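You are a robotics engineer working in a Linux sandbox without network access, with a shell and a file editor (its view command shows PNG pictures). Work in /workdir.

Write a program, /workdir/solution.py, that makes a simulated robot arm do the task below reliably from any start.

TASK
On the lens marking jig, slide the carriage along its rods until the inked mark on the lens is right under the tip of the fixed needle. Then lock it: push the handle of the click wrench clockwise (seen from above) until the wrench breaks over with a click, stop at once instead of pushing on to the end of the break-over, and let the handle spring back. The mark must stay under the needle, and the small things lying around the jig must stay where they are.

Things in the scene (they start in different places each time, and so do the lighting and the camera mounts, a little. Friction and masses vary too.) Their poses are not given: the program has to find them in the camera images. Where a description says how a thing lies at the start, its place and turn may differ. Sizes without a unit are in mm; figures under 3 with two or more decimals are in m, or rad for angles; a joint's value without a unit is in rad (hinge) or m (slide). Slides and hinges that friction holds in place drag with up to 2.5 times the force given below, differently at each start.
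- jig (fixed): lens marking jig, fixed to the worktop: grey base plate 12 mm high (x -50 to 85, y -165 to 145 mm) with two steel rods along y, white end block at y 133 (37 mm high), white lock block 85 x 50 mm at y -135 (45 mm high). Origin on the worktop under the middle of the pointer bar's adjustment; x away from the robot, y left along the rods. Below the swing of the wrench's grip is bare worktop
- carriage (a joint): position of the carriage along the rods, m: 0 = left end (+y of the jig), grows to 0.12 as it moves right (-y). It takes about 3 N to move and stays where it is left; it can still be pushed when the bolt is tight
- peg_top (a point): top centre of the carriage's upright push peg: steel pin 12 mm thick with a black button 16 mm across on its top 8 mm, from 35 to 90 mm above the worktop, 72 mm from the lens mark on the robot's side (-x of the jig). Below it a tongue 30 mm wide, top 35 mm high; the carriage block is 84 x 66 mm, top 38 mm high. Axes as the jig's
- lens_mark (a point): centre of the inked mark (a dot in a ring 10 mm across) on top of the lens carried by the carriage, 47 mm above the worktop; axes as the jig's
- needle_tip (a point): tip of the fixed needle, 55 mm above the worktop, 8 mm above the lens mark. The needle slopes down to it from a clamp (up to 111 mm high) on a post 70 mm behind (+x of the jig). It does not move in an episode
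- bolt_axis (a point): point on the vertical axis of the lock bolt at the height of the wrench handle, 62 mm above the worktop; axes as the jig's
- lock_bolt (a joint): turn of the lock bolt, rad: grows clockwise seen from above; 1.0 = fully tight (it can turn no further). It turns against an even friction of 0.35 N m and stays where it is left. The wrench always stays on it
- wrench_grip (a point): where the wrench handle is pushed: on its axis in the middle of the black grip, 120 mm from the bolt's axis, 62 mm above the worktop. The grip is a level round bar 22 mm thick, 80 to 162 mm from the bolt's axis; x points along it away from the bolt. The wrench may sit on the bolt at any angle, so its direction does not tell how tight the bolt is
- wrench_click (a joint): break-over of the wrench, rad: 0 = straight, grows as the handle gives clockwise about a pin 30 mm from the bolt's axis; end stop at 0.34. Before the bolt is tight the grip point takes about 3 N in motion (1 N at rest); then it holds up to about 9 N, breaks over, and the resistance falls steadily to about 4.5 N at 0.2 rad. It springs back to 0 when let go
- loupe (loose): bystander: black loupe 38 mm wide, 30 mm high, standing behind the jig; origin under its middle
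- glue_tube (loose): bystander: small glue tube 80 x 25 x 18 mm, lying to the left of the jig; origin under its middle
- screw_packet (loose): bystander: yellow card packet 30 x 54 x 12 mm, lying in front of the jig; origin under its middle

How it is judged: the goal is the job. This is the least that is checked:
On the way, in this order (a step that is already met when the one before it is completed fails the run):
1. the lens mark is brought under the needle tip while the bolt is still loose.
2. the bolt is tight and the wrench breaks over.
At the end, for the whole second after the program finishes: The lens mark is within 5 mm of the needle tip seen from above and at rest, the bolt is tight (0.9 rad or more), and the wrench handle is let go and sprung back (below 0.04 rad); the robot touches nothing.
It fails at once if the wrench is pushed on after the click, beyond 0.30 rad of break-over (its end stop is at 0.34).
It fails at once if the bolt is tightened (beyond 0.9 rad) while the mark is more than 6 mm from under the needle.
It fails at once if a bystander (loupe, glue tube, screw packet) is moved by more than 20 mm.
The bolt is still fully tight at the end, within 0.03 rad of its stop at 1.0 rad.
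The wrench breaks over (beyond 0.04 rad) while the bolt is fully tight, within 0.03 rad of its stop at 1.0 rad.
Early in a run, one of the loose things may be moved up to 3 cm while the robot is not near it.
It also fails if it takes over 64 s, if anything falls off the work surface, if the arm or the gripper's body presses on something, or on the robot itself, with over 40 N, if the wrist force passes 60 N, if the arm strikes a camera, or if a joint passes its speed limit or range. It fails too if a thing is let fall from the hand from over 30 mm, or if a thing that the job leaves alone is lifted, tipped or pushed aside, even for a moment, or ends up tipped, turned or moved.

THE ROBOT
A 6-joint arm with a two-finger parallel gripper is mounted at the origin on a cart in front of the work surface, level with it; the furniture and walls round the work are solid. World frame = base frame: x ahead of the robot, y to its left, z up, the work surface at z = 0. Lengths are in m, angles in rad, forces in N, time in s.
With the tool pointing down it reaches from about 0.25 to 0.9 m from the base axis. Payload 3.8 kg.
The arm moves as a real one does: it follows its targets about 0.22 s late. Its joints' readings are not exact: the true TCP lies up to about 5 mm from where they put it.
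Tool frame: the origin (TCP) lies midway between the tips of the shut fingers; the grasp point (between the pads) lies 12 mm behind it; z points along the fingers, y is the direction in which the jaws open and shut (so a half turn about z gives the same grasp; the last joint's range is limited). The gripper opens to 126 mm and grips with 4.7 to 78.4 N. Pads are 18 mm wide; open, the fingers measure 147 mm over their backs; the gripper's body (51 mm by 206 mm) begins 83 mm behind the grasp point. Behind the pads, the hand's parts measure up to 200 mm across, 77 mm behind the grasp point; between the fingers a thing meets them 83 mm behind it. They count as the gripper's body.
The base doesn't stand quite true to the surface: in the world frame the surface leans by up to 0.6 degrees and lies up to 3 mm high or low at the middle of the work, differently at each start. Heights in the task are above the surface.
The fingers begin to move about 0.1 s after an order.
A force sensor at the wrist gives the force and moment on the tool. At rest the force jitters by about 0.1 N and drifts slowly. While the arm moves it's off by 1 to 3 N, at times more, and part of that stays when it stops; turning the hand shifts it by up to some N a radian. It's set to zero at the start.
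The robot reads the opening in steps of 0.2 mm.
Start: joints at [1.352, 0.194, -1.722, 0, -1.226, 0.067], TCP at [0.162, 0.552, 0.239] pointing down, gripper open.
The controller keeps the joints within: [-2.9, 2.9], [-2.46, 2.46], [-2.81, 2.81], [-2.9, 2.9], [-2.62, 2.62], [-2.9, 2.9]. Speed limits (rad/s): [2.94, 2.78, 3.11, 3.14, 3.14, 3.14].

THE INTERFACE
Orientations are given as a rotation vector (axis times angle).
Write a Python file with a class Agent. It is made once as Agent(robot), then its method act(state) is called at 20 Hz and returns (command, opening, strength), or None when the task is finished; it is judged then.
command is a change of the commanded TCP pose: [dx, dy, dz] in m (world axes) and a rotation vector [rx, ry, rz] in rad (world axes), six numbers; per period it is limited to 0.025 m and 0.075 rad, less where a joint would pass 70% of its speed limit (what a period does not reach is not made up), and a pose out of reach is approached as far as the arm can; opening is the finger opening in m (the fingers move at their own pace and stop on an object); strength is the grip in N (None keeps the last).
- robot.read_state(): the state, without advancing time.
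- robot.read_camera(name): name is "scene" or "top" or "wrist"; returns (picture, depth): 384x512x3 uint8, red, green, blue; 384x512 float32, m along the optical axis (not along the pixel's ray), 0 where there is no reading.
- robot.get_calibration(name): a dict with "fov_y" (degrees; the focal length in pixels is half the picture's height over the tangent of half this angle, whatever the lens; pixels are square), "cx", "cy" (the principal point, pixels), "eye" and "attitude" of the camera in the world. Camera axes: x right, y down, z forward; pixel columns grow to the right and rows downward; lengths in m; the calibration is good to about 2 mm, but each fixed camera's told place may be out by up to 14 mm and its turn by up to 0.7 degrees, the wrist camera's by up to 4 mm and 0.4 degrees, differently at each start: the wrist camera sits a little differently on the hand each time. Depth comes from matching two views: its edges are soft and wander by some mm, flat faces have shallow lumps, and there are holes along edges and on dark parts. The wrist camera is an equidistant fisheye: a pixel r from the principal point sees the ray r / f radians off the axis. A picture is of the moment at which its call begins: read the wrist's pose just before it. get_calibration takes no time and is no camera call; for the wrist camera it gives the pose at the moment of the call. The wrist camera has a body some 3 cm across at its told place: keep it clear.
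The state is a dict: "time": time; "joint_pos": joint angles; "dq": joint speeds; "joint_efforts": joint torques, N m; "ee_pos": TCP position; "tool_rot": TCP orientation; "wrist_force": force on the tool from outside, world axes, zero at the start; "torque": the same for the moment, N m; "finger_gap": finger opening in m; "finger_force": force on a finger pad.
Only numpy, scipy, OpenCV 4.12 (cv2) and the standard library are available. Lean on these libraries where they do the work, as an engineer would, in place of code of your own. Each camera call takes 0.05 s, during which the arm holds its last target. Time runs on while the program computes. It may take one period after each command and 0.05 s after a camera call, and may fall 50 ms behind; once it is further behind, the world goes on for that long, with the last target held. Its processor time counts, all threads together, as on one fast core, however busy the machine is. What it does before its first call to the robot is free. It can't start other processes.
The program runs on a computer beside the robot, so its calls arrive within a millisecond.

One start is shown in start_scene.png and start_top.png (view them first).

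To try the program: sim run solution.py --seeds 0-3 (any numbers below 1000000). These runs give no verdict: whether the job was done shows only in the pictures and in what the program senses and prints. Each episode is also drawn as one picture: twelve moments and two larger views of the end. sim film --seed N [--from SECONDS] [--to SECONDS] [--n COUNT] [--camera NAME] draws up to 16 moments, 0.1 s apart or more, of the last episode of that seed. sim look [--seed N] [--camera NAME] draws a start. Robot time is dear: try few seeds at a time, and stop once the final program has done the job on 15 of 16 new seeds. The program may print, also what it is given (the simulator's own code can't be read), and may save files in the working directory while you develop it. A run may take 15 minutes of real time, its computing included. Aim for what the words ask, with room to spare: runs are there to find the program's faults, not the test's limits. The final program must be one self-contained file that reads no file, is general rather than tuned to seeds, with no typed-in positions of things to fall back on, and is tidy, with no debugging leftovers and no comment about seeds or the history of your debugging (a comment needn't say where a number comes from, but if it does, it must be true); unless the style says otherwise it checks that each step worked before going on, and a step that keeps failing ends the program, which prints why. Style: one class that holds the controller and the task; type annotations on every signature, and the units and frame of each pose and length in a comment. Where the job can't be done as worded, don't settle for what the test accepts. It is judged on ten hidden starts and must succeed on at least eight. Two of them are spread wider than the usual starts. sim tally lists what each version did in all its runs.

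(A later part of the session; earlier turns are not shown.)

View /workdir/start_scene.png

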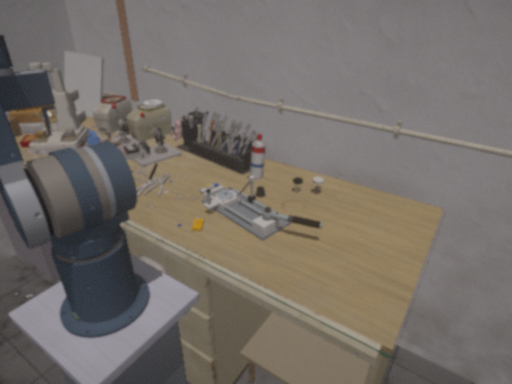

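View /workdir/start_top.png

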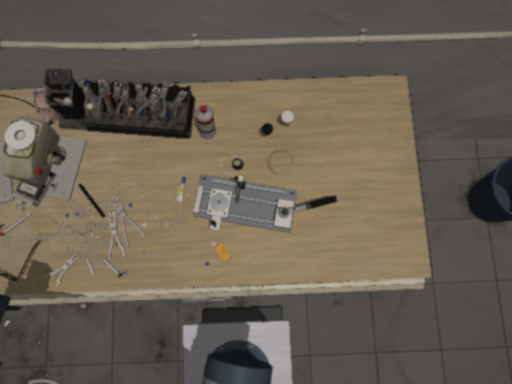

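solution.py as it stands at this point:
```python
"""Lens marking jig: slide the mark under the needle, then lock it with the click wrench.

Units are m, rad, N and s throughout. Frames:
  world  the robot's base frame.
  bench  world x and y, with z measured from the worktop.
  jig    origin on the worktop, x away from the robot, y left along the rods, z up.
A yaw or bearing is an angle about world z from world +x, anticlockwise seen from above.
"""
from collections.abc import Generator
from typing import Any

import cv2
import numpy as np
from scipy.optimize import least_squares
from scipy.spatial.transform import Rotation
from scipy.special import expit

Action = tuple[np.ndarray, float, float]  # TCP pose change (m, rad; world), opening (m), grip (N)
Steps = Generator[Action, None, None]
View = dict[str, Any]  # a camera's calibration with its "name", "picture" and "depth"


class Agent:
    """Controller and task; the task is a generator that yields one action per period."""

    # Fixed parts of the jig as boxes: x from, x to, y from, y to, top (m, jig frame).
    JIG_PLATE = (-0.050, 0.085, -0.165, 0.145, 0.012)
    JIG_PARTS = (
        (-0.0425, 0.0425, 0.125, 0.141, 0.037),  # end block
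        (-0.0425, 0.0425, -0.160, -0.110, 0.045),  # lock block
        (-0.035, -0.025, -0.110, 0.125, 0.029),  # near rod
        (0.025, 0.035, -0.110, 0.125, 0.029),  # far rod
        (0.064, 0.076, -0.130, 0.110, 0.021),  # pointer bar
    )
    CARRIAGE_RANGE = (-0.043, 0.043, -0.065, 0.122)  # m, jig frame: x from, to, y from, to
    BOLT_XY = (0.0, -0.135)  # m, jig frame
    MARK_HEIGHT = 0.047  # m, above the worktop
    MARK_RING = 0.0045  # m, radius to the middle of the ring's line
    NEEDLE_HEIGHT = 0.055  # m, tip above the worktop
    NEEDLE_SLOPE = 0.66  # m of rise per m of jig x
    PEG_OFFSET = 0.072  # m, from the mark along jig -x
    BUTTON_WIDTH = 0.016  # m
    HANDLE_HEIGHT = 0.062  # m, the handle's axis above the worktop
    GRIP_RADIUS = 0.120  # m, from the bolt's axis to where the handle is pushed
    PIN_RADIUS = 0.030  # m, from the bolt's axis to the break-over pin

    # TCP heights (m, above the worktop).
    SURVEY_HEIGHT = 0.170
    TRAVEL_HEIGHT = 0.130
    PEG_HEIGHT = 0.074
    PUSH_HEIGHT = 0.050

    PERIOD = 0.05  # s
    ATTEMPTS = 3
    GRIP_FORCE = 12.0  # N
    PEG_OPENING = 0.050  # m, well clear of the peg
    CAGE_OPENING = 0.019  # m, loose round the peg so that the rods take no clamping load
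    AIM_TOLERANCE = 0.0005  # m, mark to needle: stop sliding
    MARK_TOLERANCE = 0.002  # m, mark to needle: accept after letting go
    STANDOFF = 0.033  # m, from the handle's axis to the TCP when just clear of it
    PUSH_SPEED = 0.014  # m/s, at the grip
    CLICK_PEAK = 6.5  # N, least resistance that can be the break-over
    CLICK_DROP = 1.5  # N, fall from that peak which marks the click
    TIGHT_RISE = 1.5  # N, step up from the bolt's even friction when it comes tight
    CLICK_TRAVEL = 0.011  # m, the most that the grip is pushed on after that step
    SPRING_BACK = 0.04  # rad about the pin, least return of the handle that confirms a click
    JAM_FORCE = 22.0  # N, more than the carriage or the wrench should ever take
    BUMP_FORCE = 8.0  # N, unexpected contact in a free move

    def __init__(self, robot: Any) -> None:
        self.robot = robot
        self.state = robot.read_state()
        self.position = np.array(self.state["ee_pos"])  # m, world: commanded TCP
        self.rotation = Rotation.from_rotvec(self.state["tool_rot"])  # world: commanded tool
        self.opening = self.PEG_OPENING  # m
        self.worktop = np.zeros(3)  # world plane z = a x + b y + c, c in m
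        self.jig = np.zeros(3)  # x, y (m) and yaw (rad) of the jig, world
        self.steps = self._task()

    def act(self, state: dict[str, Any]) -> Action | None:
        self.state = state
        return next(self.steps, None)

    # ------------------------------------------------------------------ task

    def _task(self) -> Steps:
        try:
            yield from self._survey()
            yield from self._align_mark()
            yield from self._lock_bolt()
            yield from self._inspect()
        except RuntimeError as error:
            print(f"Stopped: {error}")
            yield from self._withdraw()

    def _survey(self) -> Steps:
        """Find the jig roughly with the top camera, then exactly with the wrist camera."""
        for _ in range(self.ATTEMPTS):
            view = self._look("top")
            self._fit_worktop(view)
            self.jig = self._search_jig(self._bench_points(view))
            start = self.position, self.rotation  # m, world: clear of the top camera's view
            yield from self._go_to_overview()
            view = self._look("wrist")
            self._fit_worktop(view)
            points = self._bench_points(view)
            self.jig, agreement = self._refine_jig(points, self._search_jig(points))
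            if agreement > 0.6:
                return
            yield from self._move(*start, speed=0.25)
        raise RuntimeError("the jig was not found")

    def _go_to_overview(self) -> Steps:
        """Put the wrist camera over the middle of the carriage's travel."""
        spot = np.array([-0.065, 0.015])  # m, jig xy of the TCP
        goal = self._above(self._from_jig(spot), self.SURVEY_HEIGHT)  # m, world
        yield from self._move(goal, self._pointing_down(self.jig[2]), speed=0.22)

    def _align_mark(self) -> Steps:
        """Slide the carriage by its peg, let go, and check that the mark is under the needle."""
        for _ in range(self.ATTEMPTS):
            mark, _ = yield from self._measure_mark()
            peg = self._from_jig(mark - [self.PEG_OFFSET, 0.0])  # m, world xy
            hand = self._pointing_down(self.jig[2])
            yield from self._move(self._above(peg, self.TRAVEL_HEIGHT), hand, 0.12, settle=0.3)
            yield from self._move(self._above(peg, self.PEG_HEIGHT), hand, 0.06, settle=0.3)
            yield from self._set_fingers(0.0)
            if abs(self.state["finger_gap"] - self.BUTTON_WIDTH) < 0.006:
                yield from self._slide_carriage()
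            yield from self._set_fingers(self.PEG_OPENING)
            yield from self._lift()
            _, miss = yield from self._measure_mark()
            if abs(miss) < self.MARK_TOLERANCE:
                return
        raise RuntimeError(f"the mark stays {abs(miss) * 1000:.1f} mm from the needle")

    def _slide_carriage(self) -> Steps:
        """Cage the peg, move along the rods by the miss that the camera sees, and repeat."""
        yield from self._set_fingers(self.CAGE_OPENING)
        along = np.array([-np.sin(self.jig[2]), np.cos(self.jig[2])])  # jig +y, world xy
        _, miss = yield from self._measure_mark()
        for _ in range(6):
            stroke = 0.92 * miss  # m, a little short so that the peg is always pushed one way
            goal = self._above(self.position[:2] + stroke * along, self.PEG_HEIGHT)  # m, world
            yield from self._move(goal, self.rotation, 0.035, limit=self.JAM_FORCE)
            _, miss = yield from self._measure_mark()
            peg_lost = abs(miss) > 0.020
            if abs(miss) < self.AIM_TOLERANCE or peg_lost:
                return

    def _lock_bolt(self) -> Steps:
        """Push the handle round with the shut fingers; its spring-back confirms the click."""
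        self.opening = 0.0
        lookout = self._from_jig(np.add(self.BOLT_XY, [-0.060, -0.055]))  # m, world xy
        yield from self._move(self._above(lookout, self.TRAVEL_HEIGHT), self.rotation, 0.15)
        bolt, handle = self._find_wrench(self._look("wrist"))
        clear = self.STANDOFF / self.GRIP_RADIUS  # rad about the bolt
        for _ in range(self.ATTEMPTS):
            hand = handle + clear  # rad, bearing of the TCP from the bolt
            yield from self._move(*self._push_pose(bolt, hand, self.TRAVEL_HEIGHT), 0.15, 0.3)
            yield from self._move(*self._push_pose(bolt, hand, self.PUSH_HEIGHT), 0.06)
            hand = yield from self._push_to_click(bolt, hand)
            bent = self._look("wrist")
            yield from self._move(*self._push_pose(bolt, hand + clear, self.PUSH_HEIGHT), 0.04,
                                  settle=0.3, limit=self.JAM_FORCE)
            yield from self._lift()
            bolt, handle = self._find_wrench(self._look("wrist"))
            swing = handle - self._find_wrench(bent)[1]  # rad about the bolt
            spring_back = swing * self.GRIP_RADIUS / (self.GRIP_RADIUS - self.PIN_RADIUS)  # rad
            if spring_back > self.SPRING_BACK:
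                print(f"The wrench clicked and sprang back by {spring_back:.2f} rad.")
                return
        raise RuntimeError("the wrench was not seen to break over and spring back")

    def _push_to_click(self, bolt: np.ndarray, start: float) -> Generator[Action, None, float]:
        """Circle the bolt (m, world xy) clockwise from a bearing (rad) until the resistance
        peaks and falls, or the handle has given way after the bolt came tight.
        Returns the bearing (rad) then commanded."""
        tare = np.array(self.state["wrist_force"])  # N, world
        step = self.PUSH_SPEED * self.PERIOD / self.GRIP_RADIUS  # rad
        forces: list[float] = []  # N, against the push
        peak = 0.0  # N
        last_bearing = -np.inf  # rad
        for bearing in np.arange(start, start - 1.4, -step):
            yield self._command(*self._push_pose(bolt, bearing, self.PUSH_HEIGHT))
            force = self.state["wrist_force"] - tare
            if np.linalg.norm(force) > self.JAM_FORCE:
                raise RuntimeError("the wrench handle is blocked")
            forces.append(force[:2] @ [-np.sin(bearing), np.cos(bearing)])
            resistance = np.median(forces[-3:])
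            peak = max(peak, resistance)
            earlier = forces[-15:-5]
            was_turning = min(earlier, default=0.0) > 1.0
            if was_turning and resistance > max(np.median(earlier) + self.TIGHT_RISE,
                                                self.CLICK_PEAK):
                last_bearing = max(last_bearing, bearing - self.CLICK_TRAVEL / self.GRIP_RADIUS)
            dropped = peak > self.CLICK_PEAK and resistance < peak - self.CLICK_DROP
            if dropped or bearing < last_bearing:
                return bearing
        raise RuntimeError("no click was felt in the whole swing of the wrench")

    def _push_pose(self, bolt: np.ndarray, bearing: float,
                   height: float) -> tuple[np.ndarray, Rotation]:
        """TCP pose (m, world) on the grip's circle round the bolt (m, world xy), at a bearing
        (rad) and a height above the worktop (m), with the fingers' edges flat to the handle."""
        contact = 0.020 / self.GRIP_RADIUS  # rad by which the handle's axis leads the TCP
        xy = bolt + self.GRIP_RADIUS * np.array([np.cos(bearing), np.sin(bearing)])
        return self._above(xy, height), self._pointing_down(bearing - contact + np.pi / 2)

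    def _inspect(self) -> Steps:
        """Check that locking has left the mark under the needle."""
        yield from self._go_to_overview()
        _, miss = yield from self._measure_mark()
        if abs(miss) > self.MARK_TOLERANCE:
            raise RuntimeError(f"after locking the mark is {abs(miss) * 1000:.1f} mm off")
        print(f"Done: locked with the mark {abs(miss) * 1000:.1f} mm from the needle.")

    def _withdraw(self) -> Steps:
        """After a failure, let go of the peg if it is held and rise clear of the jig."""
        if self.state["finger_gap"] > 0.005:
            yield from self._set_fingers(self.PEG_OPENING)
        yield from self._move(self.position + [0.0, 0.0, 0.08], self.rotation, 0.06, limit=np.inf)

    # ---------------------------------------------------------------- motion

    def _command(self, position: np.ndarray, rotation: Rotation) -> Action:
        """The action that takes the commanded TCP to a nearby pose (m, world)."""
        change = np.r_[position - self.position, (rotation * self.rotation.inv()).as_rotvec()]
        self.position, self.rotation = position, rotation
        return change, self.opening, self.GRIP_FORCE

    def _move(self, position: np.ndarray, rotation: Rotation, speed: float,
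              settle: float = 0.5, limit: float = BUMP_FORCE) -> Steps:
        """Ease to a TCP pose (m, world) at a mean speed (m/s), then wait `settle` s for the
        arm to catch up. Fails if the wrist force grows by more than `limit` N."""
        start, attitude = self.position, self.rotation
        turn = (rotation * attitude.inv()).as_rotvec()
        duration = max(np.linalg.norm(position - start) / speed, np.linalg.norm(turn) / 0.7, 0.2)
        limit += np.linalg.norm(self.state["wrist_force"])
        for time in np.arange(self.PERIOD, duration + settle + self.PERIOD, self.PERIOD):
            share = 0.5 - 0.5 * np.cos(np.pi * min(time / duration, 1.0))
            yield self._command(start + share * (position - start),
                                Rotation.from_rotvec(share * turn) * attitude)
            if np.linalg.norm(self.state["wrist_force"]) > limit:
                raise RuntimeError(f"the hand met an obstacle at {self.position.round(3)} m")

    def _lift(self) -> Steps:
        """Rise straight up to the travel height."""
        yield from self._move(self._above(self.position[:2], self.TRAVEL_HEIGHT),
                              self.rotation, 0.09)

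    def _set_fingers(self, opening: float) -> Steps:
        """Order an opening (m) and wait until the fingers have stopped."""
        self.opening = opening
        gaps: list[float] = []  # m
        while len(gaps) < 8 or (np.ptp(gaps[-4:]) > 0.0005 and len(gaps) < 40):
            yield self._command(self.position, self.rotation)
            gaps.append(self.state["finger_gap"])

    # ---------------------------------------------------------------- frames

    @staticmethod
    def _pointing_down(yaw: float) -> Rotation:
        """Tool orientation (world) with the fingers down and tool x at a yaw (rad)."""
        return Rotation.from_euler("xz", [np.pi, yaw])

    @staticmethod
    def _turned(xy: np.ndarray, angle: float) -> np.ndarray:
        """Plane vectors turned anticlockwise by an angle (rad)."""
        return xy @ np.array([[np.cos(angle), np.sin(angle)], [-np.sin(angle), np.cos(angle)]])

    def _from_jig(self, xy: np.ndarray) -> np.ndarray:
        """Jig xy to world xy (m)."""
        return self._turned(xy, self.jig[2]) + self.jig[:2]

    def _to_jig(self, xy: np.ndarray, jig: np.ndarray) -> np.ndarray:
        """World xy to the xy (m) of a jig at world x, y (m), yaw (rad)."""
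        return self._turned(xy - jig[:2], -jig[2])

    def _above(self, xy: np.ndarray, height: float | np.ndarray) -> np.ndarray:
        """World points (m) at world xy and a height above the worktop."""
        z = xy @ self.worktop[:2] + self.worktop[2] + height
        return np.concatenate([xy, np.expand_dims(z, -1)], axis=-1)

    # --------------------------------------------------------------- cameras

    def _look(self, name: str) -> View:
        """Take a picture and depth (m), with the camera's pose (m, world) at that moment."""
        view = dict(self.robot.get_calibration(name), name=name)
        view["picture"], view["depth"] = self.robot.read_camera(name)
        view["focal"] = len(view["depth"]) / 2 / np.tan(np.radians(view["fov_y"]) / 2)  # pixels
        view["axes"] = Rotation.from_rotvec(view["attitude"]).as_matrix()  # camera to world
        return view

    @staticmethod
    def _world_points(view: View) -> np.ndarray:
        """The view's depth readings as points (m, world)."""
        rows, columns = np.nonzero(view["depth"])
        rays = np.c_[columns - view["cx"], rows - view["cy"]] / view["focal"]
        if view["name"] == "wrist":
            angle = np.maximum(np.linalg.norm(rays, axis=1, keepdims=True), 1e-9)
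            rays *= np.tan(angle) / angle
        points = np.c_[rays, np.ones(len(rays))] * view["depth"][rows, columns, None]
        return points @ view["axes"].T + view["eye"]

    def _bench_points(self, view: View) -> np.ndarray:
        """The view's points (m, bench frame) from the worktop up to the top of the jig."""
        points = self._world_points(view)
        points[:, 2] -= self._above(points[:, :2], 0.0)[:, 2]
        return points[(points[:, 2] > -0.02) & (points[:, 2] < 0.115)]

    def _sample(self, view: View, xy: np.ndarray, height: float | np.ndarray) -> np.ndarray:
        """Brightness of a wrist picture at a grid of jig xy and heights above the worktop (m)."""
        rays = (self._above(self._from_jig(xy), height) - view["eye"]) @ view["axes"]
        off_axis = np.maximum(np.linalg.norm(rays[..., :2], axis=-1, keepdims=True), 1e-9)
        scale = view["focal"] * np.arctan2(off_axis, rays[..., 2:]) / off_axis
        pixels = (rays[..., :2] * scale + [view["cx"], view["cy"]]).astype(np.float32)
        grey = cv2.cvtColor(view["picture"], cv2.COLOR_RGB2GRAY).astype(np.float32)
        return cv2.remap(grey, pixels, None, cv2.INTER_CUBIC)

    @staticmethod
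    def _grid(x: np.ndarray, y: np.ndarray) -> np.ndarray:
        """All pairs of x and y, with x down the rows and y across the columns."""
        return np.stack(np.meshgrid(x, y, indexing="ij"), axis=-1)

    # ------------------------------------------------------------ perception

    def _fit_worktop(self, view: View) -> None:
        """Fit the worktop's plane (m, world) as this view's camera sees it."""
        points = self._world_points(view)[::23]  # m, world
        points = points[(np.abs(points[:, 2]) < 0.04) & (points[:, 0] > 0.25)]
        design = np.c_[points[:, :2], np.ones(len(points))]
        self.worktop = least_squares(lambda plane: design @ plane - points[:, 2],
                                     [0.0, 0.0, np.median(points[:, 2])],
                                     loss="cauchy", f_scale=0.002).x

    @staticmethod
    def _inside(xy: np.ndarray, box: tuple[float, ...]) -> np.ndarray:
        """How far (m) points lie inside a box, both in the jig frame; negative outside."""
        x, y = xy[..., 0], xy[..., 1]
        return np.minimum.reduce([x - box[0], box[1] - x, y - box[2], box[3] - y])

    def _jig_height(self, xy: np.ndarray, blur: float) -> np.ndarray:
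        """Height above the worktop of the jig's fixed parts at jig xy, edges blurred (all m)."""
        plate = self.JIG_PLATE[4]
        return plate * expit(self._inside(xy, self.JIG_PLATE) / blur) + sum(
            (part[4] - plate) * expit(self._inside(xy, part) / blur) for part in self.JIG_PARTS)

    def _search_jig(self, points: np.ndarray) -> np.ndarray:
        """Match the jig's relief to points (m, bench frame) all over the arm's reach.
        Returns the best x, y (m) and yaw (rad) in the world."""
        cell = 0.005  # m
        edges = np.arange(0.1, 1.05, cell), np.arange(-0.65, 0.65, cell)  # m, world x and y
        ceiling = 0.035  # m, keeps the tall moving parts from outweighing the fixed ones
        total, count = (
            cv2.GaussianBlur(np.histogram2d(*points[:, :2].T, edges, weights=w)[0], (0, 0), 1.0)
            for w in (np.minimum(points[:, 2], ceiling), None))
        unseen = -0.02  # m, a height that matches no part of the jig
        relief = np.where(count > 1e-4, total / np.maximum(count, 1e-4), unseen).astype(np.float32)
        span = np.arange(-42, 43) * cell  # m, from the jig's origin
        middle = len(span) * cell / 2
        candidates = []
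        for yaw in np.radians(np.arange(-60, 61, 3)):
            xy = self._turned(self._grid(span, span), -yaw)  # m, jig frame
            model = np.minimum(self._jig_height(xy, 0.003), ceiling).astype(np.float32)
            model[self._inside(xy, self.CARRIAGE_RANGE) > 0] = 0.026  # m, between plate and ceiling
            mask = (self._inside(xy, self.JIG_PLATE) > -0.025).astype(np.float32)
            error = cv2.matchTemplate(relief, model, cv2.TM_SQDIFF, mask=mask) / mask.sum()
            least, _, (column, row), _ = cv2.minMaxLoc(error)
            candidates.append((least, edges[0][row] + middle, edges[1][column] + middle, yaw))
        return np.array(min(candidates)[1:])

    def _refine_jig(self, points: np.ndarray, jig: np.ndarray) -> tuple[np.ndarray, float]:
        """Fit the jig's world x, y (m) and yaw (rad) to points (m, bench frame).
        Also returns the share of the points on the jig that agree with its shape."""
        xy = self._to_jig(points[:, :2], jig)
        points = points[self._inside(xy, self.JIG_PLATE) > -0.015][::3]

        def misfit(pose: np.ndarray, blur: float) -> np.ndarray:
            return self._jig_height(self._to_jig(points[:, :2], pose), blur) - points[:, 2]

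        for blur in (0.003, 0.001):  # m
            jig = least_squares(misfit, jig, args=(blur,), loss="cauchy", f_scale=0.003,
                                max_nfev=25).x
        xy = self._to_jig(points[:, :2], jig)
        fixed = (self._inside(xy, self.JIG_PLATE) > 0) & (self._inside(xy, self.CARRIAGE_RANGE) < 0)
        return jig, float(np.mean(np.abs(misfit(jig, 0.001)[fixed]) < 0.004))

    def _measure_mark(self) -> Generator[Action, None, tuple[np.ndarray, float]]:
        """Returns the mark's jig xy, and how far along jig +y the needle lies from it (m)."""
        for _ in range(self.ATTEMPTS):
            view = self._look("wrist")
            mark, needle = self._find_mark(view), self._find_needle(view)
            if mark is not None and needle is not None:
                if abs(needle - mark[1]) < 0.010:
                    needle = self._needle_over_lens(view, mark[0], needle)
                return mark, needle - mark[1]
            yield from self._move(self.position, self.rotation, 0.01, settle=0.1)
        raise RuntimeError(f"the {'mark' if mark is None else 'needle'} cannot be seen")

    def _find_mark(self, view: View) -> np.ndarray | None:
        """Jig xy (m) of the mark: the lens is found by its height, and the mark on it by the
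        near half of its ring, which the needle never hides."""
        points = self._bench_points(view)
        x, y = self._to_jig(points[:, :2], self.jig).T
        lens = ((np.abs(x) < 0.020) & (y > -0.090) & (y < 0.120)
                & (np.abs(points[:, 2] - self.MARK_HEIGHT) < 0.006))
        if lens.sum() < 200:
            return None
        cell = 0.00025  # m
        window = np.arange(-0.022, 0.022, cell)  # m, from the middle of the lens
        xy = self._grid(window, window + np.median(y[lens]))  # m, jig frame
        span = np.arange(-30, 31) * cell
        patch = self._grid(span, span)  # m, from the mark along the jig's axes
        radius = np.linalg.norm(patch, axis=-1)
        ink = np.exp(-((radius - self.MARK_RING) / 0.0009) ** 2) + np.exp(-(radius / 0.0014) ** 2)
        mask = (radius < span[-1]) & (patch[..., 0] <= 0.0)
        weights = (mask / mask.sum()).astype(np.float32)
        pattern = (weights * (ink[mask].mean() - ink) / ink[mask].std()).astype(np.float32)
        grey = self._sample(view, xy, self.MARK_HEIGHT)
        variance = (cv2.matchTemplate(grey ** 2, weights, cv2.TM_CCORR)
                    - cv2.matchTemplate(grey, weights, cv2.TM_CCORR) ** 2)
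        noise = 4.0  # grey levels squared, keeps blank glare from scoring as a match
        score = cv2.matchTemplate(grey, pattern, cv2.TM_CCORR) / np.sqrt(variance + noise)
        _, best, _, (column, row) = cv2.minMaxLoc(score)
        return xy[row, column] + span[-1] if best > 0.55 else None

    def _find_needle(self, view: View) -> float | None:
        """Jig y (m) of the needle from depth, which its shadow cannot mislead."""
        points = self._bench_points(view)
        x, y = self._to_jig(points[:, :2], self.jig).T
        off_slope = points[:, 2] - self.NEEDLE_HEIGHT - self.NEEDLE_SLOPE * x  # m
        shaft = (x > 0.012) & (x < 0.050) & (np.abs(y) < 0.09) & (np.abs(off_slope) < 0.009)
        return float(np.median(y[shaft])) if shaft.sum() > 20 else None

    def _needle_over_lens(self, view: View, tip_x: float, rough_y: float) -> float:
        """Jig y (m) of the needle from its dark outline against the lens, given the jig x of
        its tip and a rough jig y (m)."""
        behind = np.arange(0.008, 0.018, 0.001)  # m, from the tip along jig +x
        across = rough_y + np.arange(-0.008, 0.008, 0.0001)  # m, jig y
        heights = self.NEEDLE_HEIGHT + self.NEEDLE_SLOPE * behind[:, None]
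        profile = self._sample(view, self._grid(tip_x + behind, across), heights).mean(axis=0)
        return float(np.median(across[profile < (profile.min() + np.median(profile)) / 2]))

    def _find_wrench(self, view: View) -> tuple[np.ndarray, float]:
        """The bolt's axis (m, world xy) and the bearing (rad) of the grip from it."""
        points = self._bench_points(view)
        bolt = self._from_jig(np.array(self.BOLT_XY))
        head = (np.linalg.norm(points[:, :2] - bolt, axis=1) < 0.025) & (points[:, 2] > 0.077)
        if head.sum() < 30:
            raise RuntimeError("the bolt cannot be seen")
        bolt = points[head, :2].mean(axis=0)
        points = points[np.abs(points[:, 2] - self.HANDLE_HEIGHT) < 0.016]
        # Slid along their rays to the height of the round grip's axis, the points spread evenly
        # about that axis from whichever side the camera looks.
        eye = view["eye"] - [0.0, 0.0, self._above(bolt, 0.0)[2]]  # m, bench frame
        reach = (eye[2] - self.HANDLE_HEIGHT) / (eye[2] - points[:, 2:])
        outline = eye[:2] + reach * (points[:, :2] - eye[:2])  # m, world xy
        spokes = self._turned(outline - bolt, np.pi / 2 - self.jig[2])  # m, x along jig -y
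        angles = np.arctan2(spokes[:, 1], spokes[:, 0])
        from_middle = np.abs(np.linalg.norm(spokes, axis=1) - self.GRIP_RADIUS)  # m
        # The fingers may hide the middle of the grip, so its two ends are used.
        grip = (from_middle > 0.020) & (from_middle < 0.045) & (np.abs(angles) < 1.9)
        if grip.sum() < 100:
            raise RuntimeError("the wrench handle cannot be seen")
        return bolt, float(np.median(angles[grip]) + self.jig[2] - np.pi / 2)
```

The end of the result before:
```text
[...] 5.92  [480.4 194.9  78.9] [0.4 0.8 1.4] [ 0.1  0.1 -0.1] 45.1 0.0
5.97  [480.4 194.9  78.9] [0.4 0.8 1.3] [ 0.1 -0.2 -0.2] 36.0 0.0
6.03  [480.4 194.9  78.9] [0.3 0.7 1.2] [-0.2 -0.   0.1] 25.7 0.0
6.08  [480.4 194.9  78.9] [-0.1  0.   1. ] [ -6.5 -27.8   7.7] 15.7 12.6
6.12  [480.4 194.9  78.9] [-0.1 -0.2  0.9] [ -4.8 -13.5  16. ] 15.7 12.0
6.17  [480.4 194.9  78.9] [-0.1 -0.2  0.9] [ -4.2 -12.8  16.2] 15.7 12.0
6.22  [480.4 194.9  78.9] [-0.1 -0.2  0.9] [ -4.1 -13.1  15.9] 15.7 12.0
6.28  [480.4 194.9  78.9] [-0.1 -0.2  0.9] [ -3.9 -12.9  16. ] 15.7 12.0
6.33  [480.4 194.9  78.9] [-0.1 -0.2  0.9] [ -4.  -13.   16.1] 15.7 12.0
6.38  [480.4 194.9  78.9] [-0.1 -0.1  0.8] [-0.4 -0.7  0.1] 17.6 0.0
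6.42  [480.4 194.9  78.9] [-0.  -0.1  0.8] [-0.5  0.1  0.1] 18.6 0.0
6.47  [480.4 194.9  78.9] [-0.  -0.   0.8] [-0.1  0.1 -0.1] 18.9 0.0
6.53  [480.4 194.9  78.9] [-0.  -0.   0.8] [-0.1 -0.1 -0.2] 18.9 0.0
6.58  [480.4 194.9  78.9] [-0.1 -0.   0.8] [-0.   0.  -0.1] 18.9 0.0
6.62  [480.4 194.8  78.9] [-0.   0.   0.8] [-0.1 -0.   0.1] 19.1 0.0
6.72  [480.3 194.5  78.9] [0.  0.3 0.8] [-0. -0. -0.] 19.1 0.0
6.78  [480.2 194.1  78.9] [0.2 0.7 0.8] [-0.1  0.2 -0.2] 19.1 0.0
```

```bash
cd /workdir; python3 - <<'E'
s=open('solution.py').read()
def rep(a,b):
    global s
    assert s.count(a)==1,a
    s=s.replace(a,b)
rep('''            mark, _ = yield from self._measure_mark()
            peg = self._from_jig(mark - [self.PEG_OFFSET, 0.0])  # m, world xy
''','''            mark, miss = yield from self._measure_mark()
            # Aim a little towards the needle, so that in spite of calibration error the closing
            # fingers move the carriage that way and not into its end stop.
            lead = np.clip(miss, -0.007, 0.007)  # m, along jig y
            peg = self._from_jig(mark + [-self.PEG_OFFSET, lead])  # m, world xy
''')
rep("PEG_OPENING = 0.050","PEG_OPENING = 0.056")
rep('''        """Order an opening (m) and wait until the fingers have stopped."""
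        self.opening = opening
        gaps: list[float] = []  # m
        while len(gaps) < 8 or''','''        """Go gently to an opening (m) and wait until the fingers have stopped."""
        periods = 2 + int(abs(opening - self.opening) / (self.FINGER_SPEED * self.PERIOD))
        for width in np.linspace(self.opening, opening, periods):
            self.opening = float(width)
            yield self._command(self.position, self.rotation)
        gaps: list[float] = []  # m
        while len(gaps) < 5 or''')
rep("    GRIP_FORCE = 12.0  # N\n","    GRIP_FORCE = 12.0  # N\n    FINGER_SPEED = 0.06  # m/s, change of the opening\n")
open('solution.py','w').write(s)
E
cat solution.py dbg_tail.py > dbg.py; sim run dbg.py --seeds 204 | grep -v -e ' wrench (' -e drawn;  sim run dbg.py --seeds 300-307 | grep -v -e ' wrench (' -e drawn -e ' mark \[' -e printed; python3 plot.py 8
```

View /workdir/m.png

```text
seed 204: ran (33.58 s, 0.38 s of it while the program computed)
  peaks (forces smoothed over 0.04 s; joint_speed as a share of its limit): {'wrist_N': 11.52, 'joint_speed': 0.33}
  printed:
    id 225258 top [ 0.543  0.088 -0.262] jig [ 0.5276  0.0946 -0.2677] 0.78
    t 3.2 mark [-0.2 84. ] miss -91.08 gap 56.1 [-0.1 -0.2 -0. ]
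    t 7.7 mark [-0.2 79.7] miss -84.99 gap 18.9 [ 0.1 -0.2 -0.1]
    t 10.5 mark [-0.5  2.9] miss -9.44 gap 19.1 [-2.2  3.4  0. ]
    t 11.3 mark [-0.5 -5.9] miss -0.79 gap 19.1 [-1.9  3.3 -0.7]
    t 12.0 mark [-0.5 -6.8] miss -0.01 gap 19.1 [ 0.9  2.7 -2.5]
    t 14.2 mark [-0.5 -7. ] miss 0.08 gap 56.1 [ 0.1  0.2 -0.2]
    The wrench clicked and sprang back by 0.09 rad.
    t 32.2 mark [-0.2 -6.9] miss 0.10 gap 0.5 [-0.2  0.1  0.1]
    Done: locked with the mark 0.1 mm from the needle.
1 run
seed 300: ran (30.62 s, 0.42 s of it while the program computed)
  peaks (forces smoothed over 0.04 s; joint_speed as a share of its limit): {'wrist_N': 11.0, 'joint_speed': 0.33}
    id 215792 top [ 0.543 -0.007 -0.262] jig [ 0.5461 -0.0106 -0.294 ] 0.77
    The wrench clicked and sprang back by 0.13 rad.
    Done: locked with the mark 0.3 mm from the needle.
seed 301: ran (32.46 s, 0.36 s of it while the program computed)
  peaks (forces smoothed over 0.04 s; joint_speed as a share of its limit): {'wrist_N': 12.11, 'joint_speed': 0.27}
    id 242177 top [ 0.558 -0.002  0.314] jig [0.5575 0.0109 0.33  ] 0.77
    The wrench clicked and sprang back by 0.12 rad.
    Done: locked with the mark 0.0 mm from the needle.
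seed 302: ran (31.35 s, 0.4 s of it while the program computed)
  peaks (forces smoothed over 0.04 s; joint_speed as a share of its limit): {'wrist_N': 13.03, 'joint_speed': 0.27}
    id 237472 top [0.523 0.018 0.209] jig [0.5021 0.0209 0.1665] 0.78
    The wrench clicked and sprang back by 0.09 rad.
    Done: locked with the mark 0.2 mm from the needle.
seed 303: ran (31.5 s, 0.4 s of it while the program computed)
  peaks (forces smoothed over 0.04 s; joint_speed as a share of its limit): {'wrist_N': 9.56, 'joint_speed': 0.33}
    id 248631 top [ 0.568 -0.027 -0.209] jig [ 0.5558 -0.0278 -0.2042] 0.78
    The wrench clicked and sprang back by 0.10 rad.
    Done: locked with the mark 0.4 mm from the needle.
seed 304: ran (31.9 s, 0.35 s of it while the program computed)
  peaks (forces smoothed over 0.04 s; joint_speed as a share of its limit): {'wrist_N': 12.55, 'joint_speed': 0.28}
    id 226507 top [ 0.538  0.098 -0.209] jig [ 0.5423  0.0826 -0.2446] 0.78
    The wrench clicked and sprang back by 0.11 rad.
    Done: locked with the mark 0.4 mm from the needle.
seed 305: ran (31.22 s, 0.38 s of it while the program computed)
  peaks (forces smoothed over 0.04 s; joint_speed as a share of its limit): {'wrist_N': 10.32, 'joint_speed': 0.28}
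    id 229081 top [ 0.523 -0.032  0.   ] jig [ 0.5229 -0.0527 -0.0345] 0.77
    The wrench clicked and sprang back by 0.13 rad.
    Done: locked with the mark 0.0 mm from the needle.
seed 306: ran (28.9 s, 0.4 s of it while the program computed)
  peaks (forces smoothed over 0.04 s; joint_speed as a share of its limit): {'wrist_N': 10.31, 'joint_speed': 0.25}
    id 247645 top [0.538 0.103 0.   ] jig [0.5292 0.09   0.002 ] 0.79
    The wrench clicked and sprang back by 0.11 rad.
    Done: locked with the mark 0.1 mm from the needle.
seed 307: ran (32.18 s, 0.38 s of it while the program computed)
  peaks (forces smoothed over 0.04 s; joint_speed as a share of its limit): {'wrist_N': 8.55, 'joint_speed': 0.3}
    id 257627 top [0.543 0.008 0.052] jig [ 0.5396 -0.0183  0.0607] 0.77
    The wrench clicked and sprang back by 0.10 rad.
    Done: locked with the mark 0.0 mm from the needle.
8 run
d/r_237472.pkl clear 7.8 mm plateau 8.3 peak 10.6 turn 0.55 breakover(kin) 0.116
d/r_215792.pkl clear 9.5 mm plateau 4.5 peak 9.6 turn 0.65 breakover(kin) 0.157
d/r_242177.pkl clear 11.8 mm plateau 7.5 peak 9.9 turn 0.76 breakover(kin) 0.136
d/r_248631.pkl clear 13.7 mm plateau 5.7 peak 8.2 turn 0.66 breakover(kin) 0.147
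d/r_226507.pkl clear 15.6 mm plateau 4.5 peak 8.8 turn 0.74 breakover(kin) 0.136
d/r_247645.pkl clear 10.5 mm plateau 5.7 peak 9.2 turn 0.47 breakover(kin) 0.146
d/r_229081.pkl clear 13.1 mm plateau 7.1 peak 9.2 turn 0.48 breakover(kin) 0.156
d/r_257627.pkl clear 13.1 mm plateau 4.7 peak 8.8 turn 0.62 breakover(kin) 0.154
```

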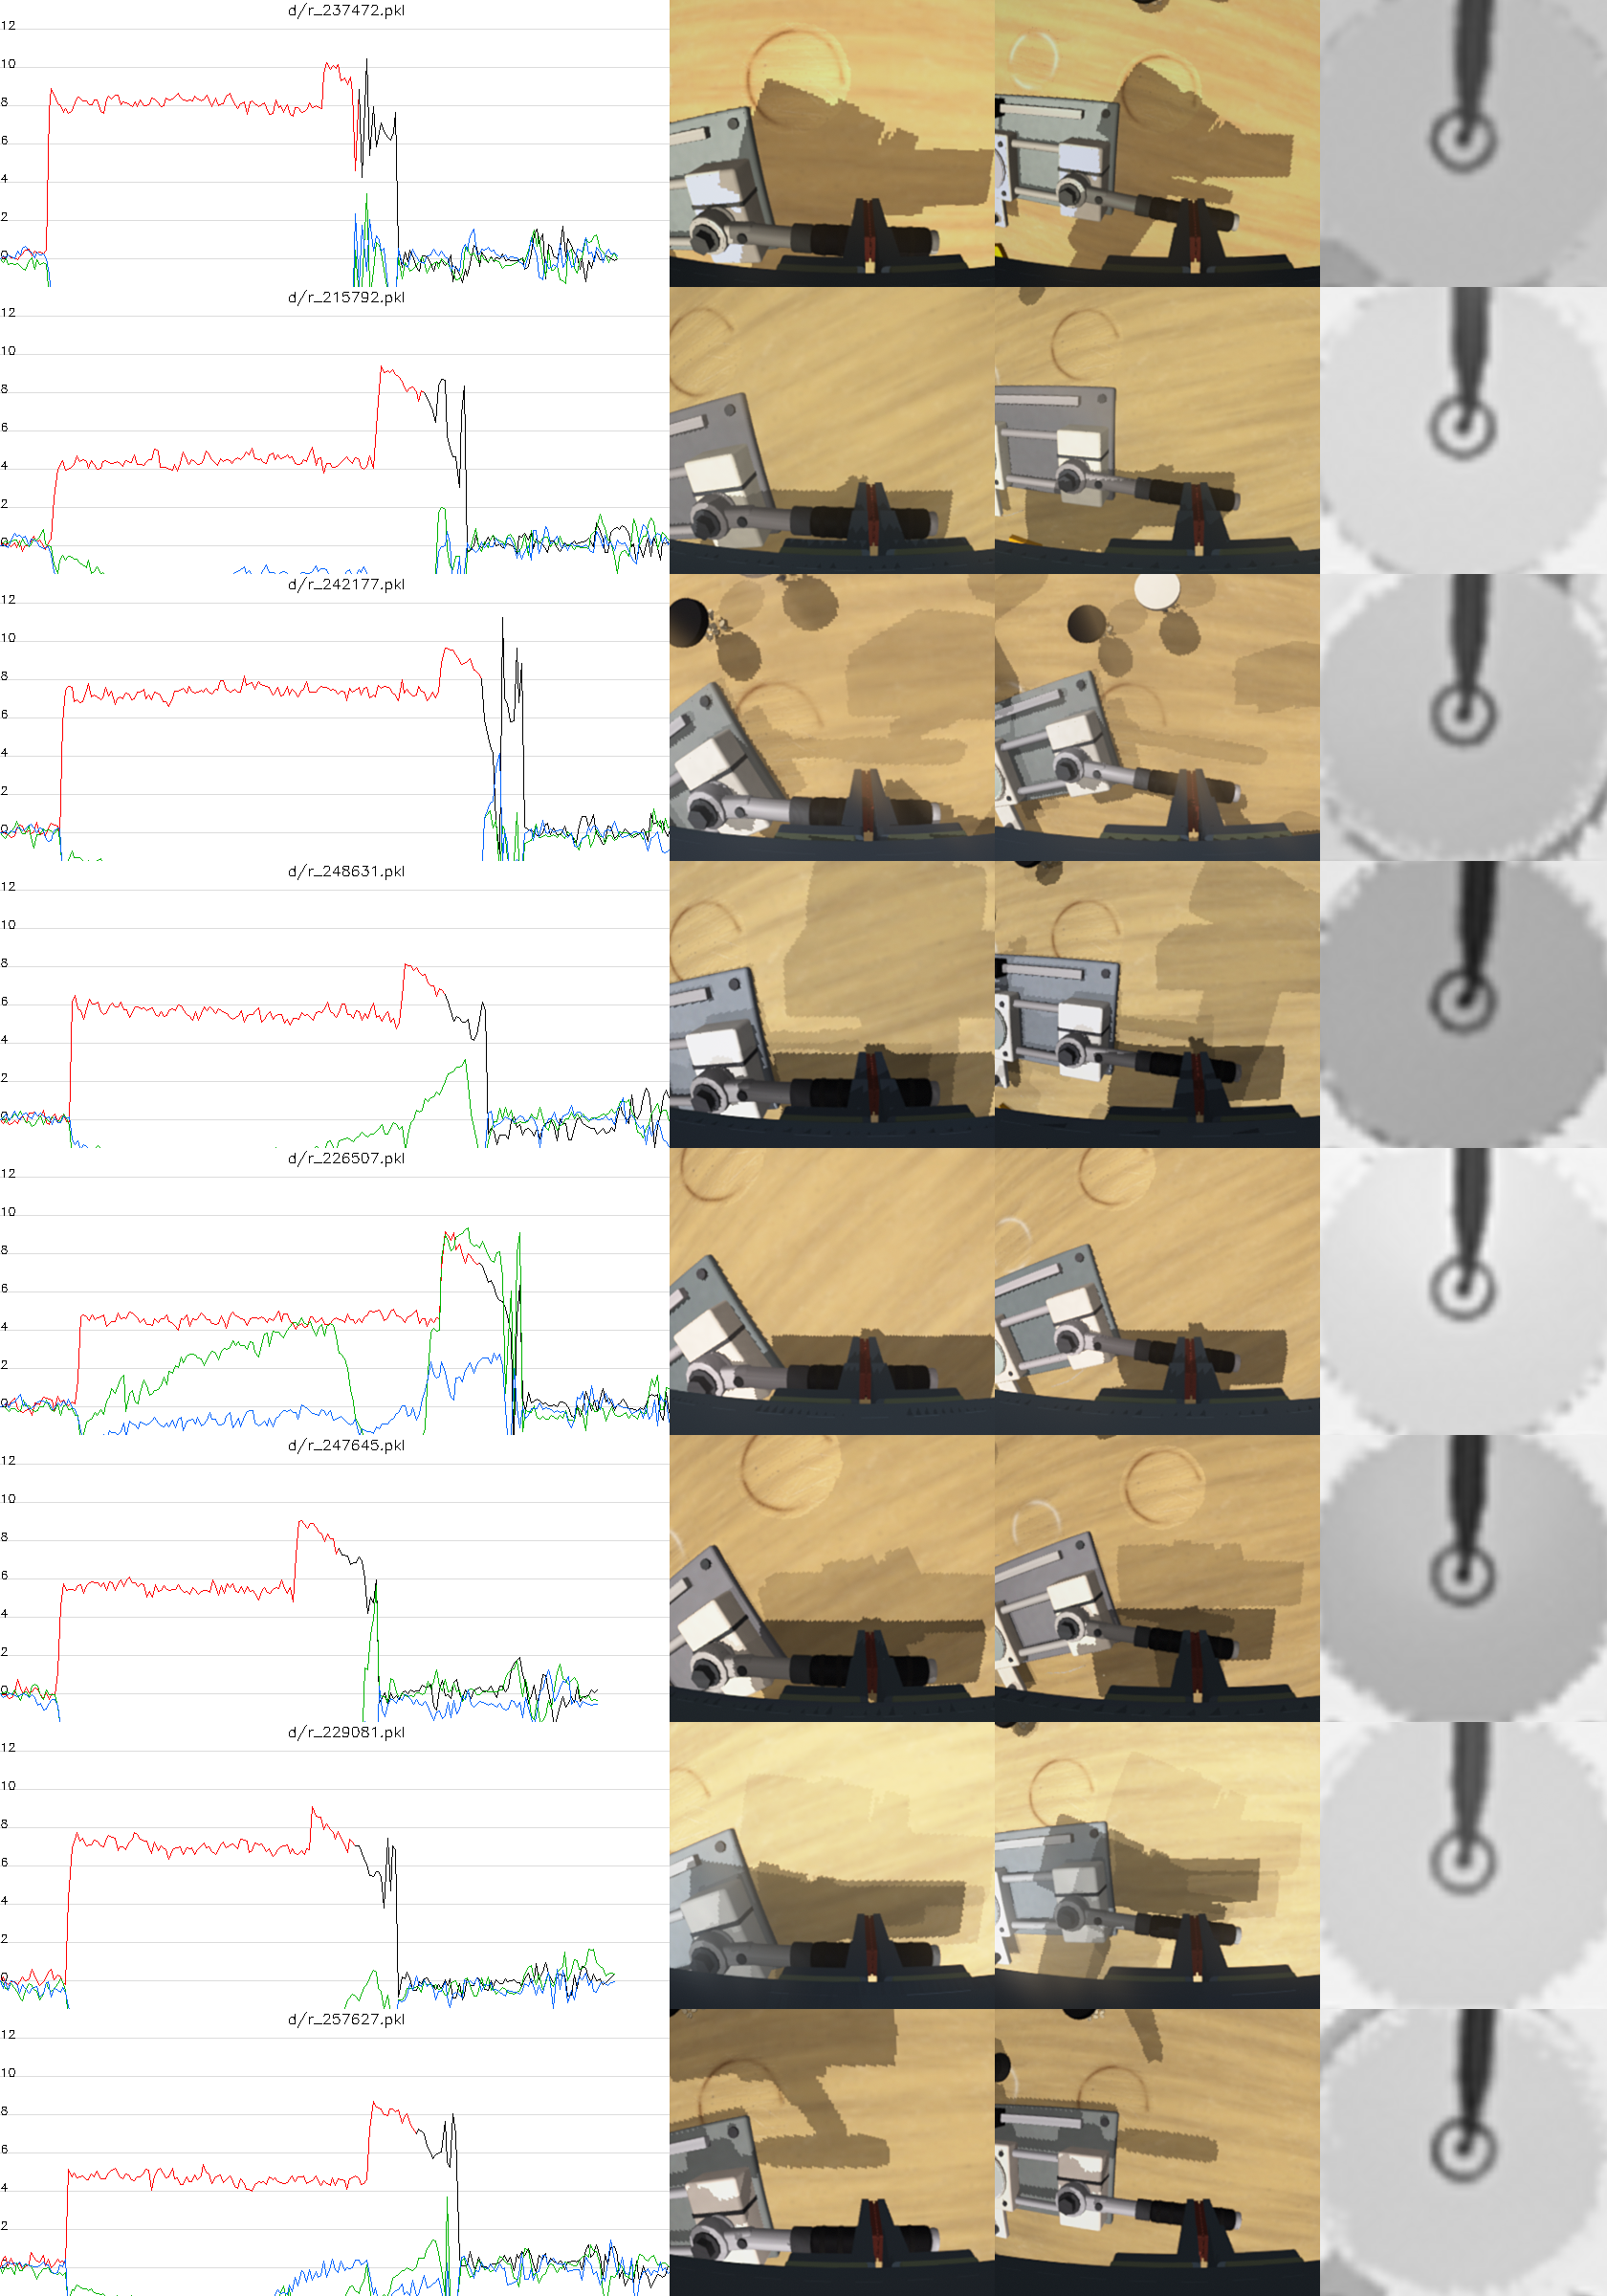

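```bash
cd /workdir; sim run solution.py --seeds 308-315 | grep -v printed; cp $(ls -t pics/film_*_315.png | head -1) m2.png; python3 -c "
import cv2,glob,numpy as np
I=[cv2.imread(glob.glob(f'pics/film_*_{s}.png')[0])[675:1030,:600] for s in range(308,316)];I.append(I[0]*0)
cv2.imwrite('m.png',np.vstack([np.hstack(I[i:i+3]) for i in (0,3,6)]))"; sim tally; awk 'length>100' solution.py
```

View /workdir/m.png

```text
seed 308: ran (31.68 s, 0.38 s of it while the program computed)
  peaks (forces smoothed over 0.04 s; joint_speed as a share of its limit): {'wrist_N': 13.23, 'joint_speed': 0.29}
    The wrench clicked and sprang back by 0.11 rad.
    Done: locked with the mark 0.0 mm from the needle.
seed 309: ran (32.29 s, 0.39 s of it while the program computed)
  peaks (forces smoothed over 0.04 s; joint_speed as a share of its limit): {'wrist_N': 11.29, 'joint_speed': 0.27}
    The wrench clicked and sprang back by 0.13 rad.
    Done: locked with the mark 0.2 mm from the needle.
seed 310: ran (32.89 s, 0.39 s of it while the program computed)
  peaks (forces smoothed over 0.04 s; joint_speed as a share of its limit): {'wrist_N': 12.54, 'joint_speed': 0.34}
    The wrench clicked and sprang back by 0.09 rad.
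    Done: locked with the mark 0.3 mm from the needle.
seed 311: ran (30.75 s, 0.4 s of it while the program computed)
  peaks (forces smoothed over 0.04 s; joint_speed as a share of its limit): {'wrist_N': 10.92, 'joint_speed': 0.26}
    The wrench clicked and sprang back by 0.14 rad.
    Done: locked with the mark 0.3 mm from the needle.
seed 312: ran (33.13 s, 0.38 s of it while the program computed)
  peaks (forces smoothed over 0.04 s; joint_speed as a share of its limit): {'wrist_N': 11.19, 'joint_speed': 0.38}
    The wrench clicked and sprang back by 0.11 rad.
    Done: locked with the mark 0.1 mm from the needle.
seed 313: ran (33.7 s, 0.4 s of it while the program computed)
  peaks (forces smoothed over 0.04 s; joint_speed as a share of its limit): {'wrist_N': 10.63, 'joint_speed': 0.3}
    The wrench clicked and sprang back by 0.11 rad.
    Done: locked with the mark 0.2 mm from the needle.
seed 314: ran (33.32 s, 0.37 s of it while the program computed)
  peaks (forces smoothed over 0.04 s; joint_speed as a share of its limit): {'wrist_N': 9.55, 'joint_speed': 0.27}
    The wrench clicked and sprang back by 0.09 rad.
    Done: locked with the mark 0.0 mm from the needle.
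seed 315: ran (31.99 s, 0.39 s of it while the program computed)
  peaks (forces smoothed over 0.04 s; joint_speed as a share of its limit): {'wrist_N': 11.13, 'joint_speed': 0.34}
    The wrench clicked and sprang back by 0.12 rad.
    Done: locked with the mark 0.0 mm from the needle.
seed 308 drawn, picture: /workdir/pics/film_47_308.png
seed 309 drawn, picture: /workdir/pics/film_47_309.png
seed 310 drawn, picture: /workdir/pics/film_47_310.png
seed 311 drawn, picture: /workdir/pics/film_47_311.png
seed 312 drawn, picture: /workdir/pics/film_47_312.png
seed 313 drawn, picture: /workdir/pics/film_47_313.png
seed 314 drawn, picture: /workdir/pics/film_47_314.png
seed 315 drawn, picture: /workdir/pics/film_47_315.png
8 run
version 1, cap0.py: 4 runs, on seeds 0-3; peak wrist force 0 N, highest fall 0 mm, largest shift of a thing to be left alone 0 mm
version 2, cap1.py: 3 runs, on seeds 0-2; peak wrist force 1 N, highest fall 0 mm, largest shift of a thing to be left alone 0 mm
version 3, dbg.py: 3 runs, on seeds 0-2; peak wrist force 26 N, highest fall 0 mm, largest shift of a thing to be left alone 0 mm
version 4, dbg.py: 4 runs, on seeds 1-4; peak wrist force 13 N, highest fall 0 mm, largest shift of a thing to be left alone 0 mm
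version 5, dbg.py: 8 runs, on seeds 100-107; peak wrist force 13 N, highest fall 0 mm, largest shift of a thing to be left alone 0 mm
version 6, dbg.py: 8 runs, on seeds 200-207; peak wrist force 21 N, highest fall 0 mm, largest shift of a thing to be left alone 0 mm
version 7, dbg.py: 9 runs, on seeds 204,300-307; peak wrist force 13 N, highest fall 0 mm, largest shift of a thing to be left alone 0 mm
version 8, solution.py as it stands: 8 runs, on seeds 308-315; peak wrist force 13 N, highest fall 0 mm, largest shift of a thing to be left alone 0 mm
```

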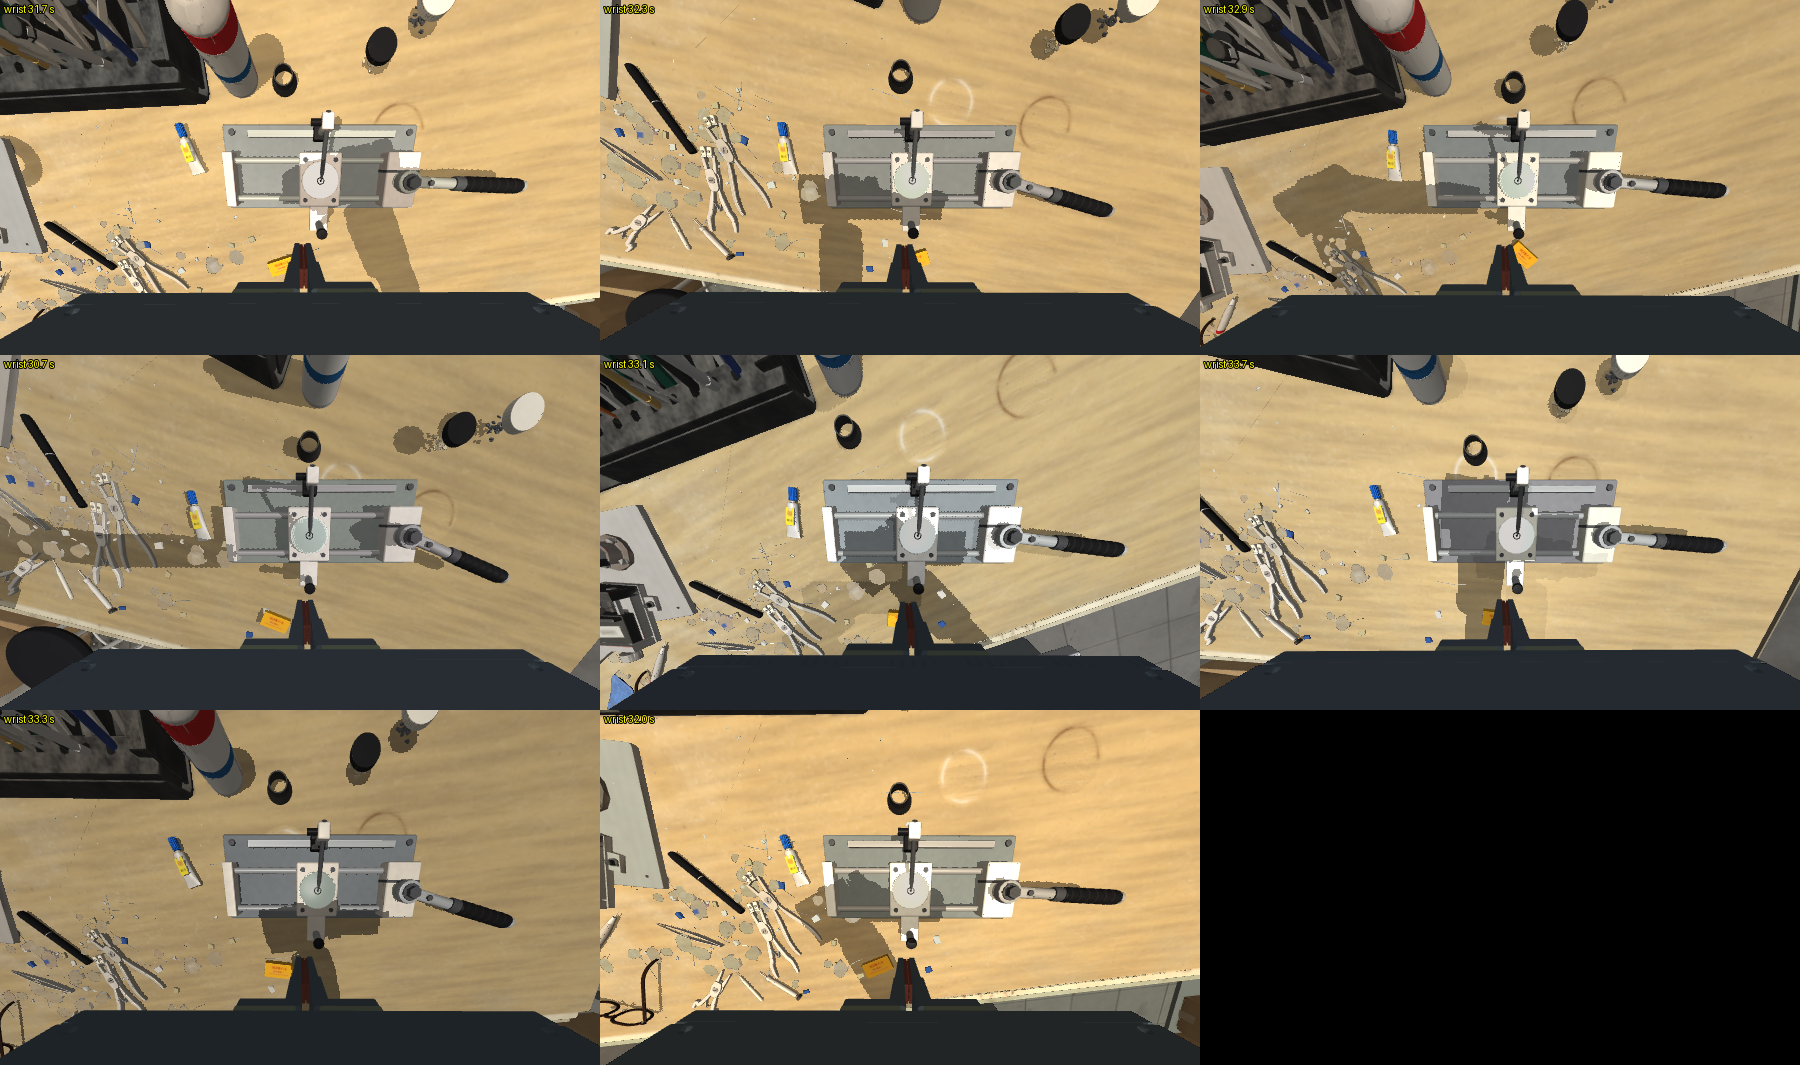

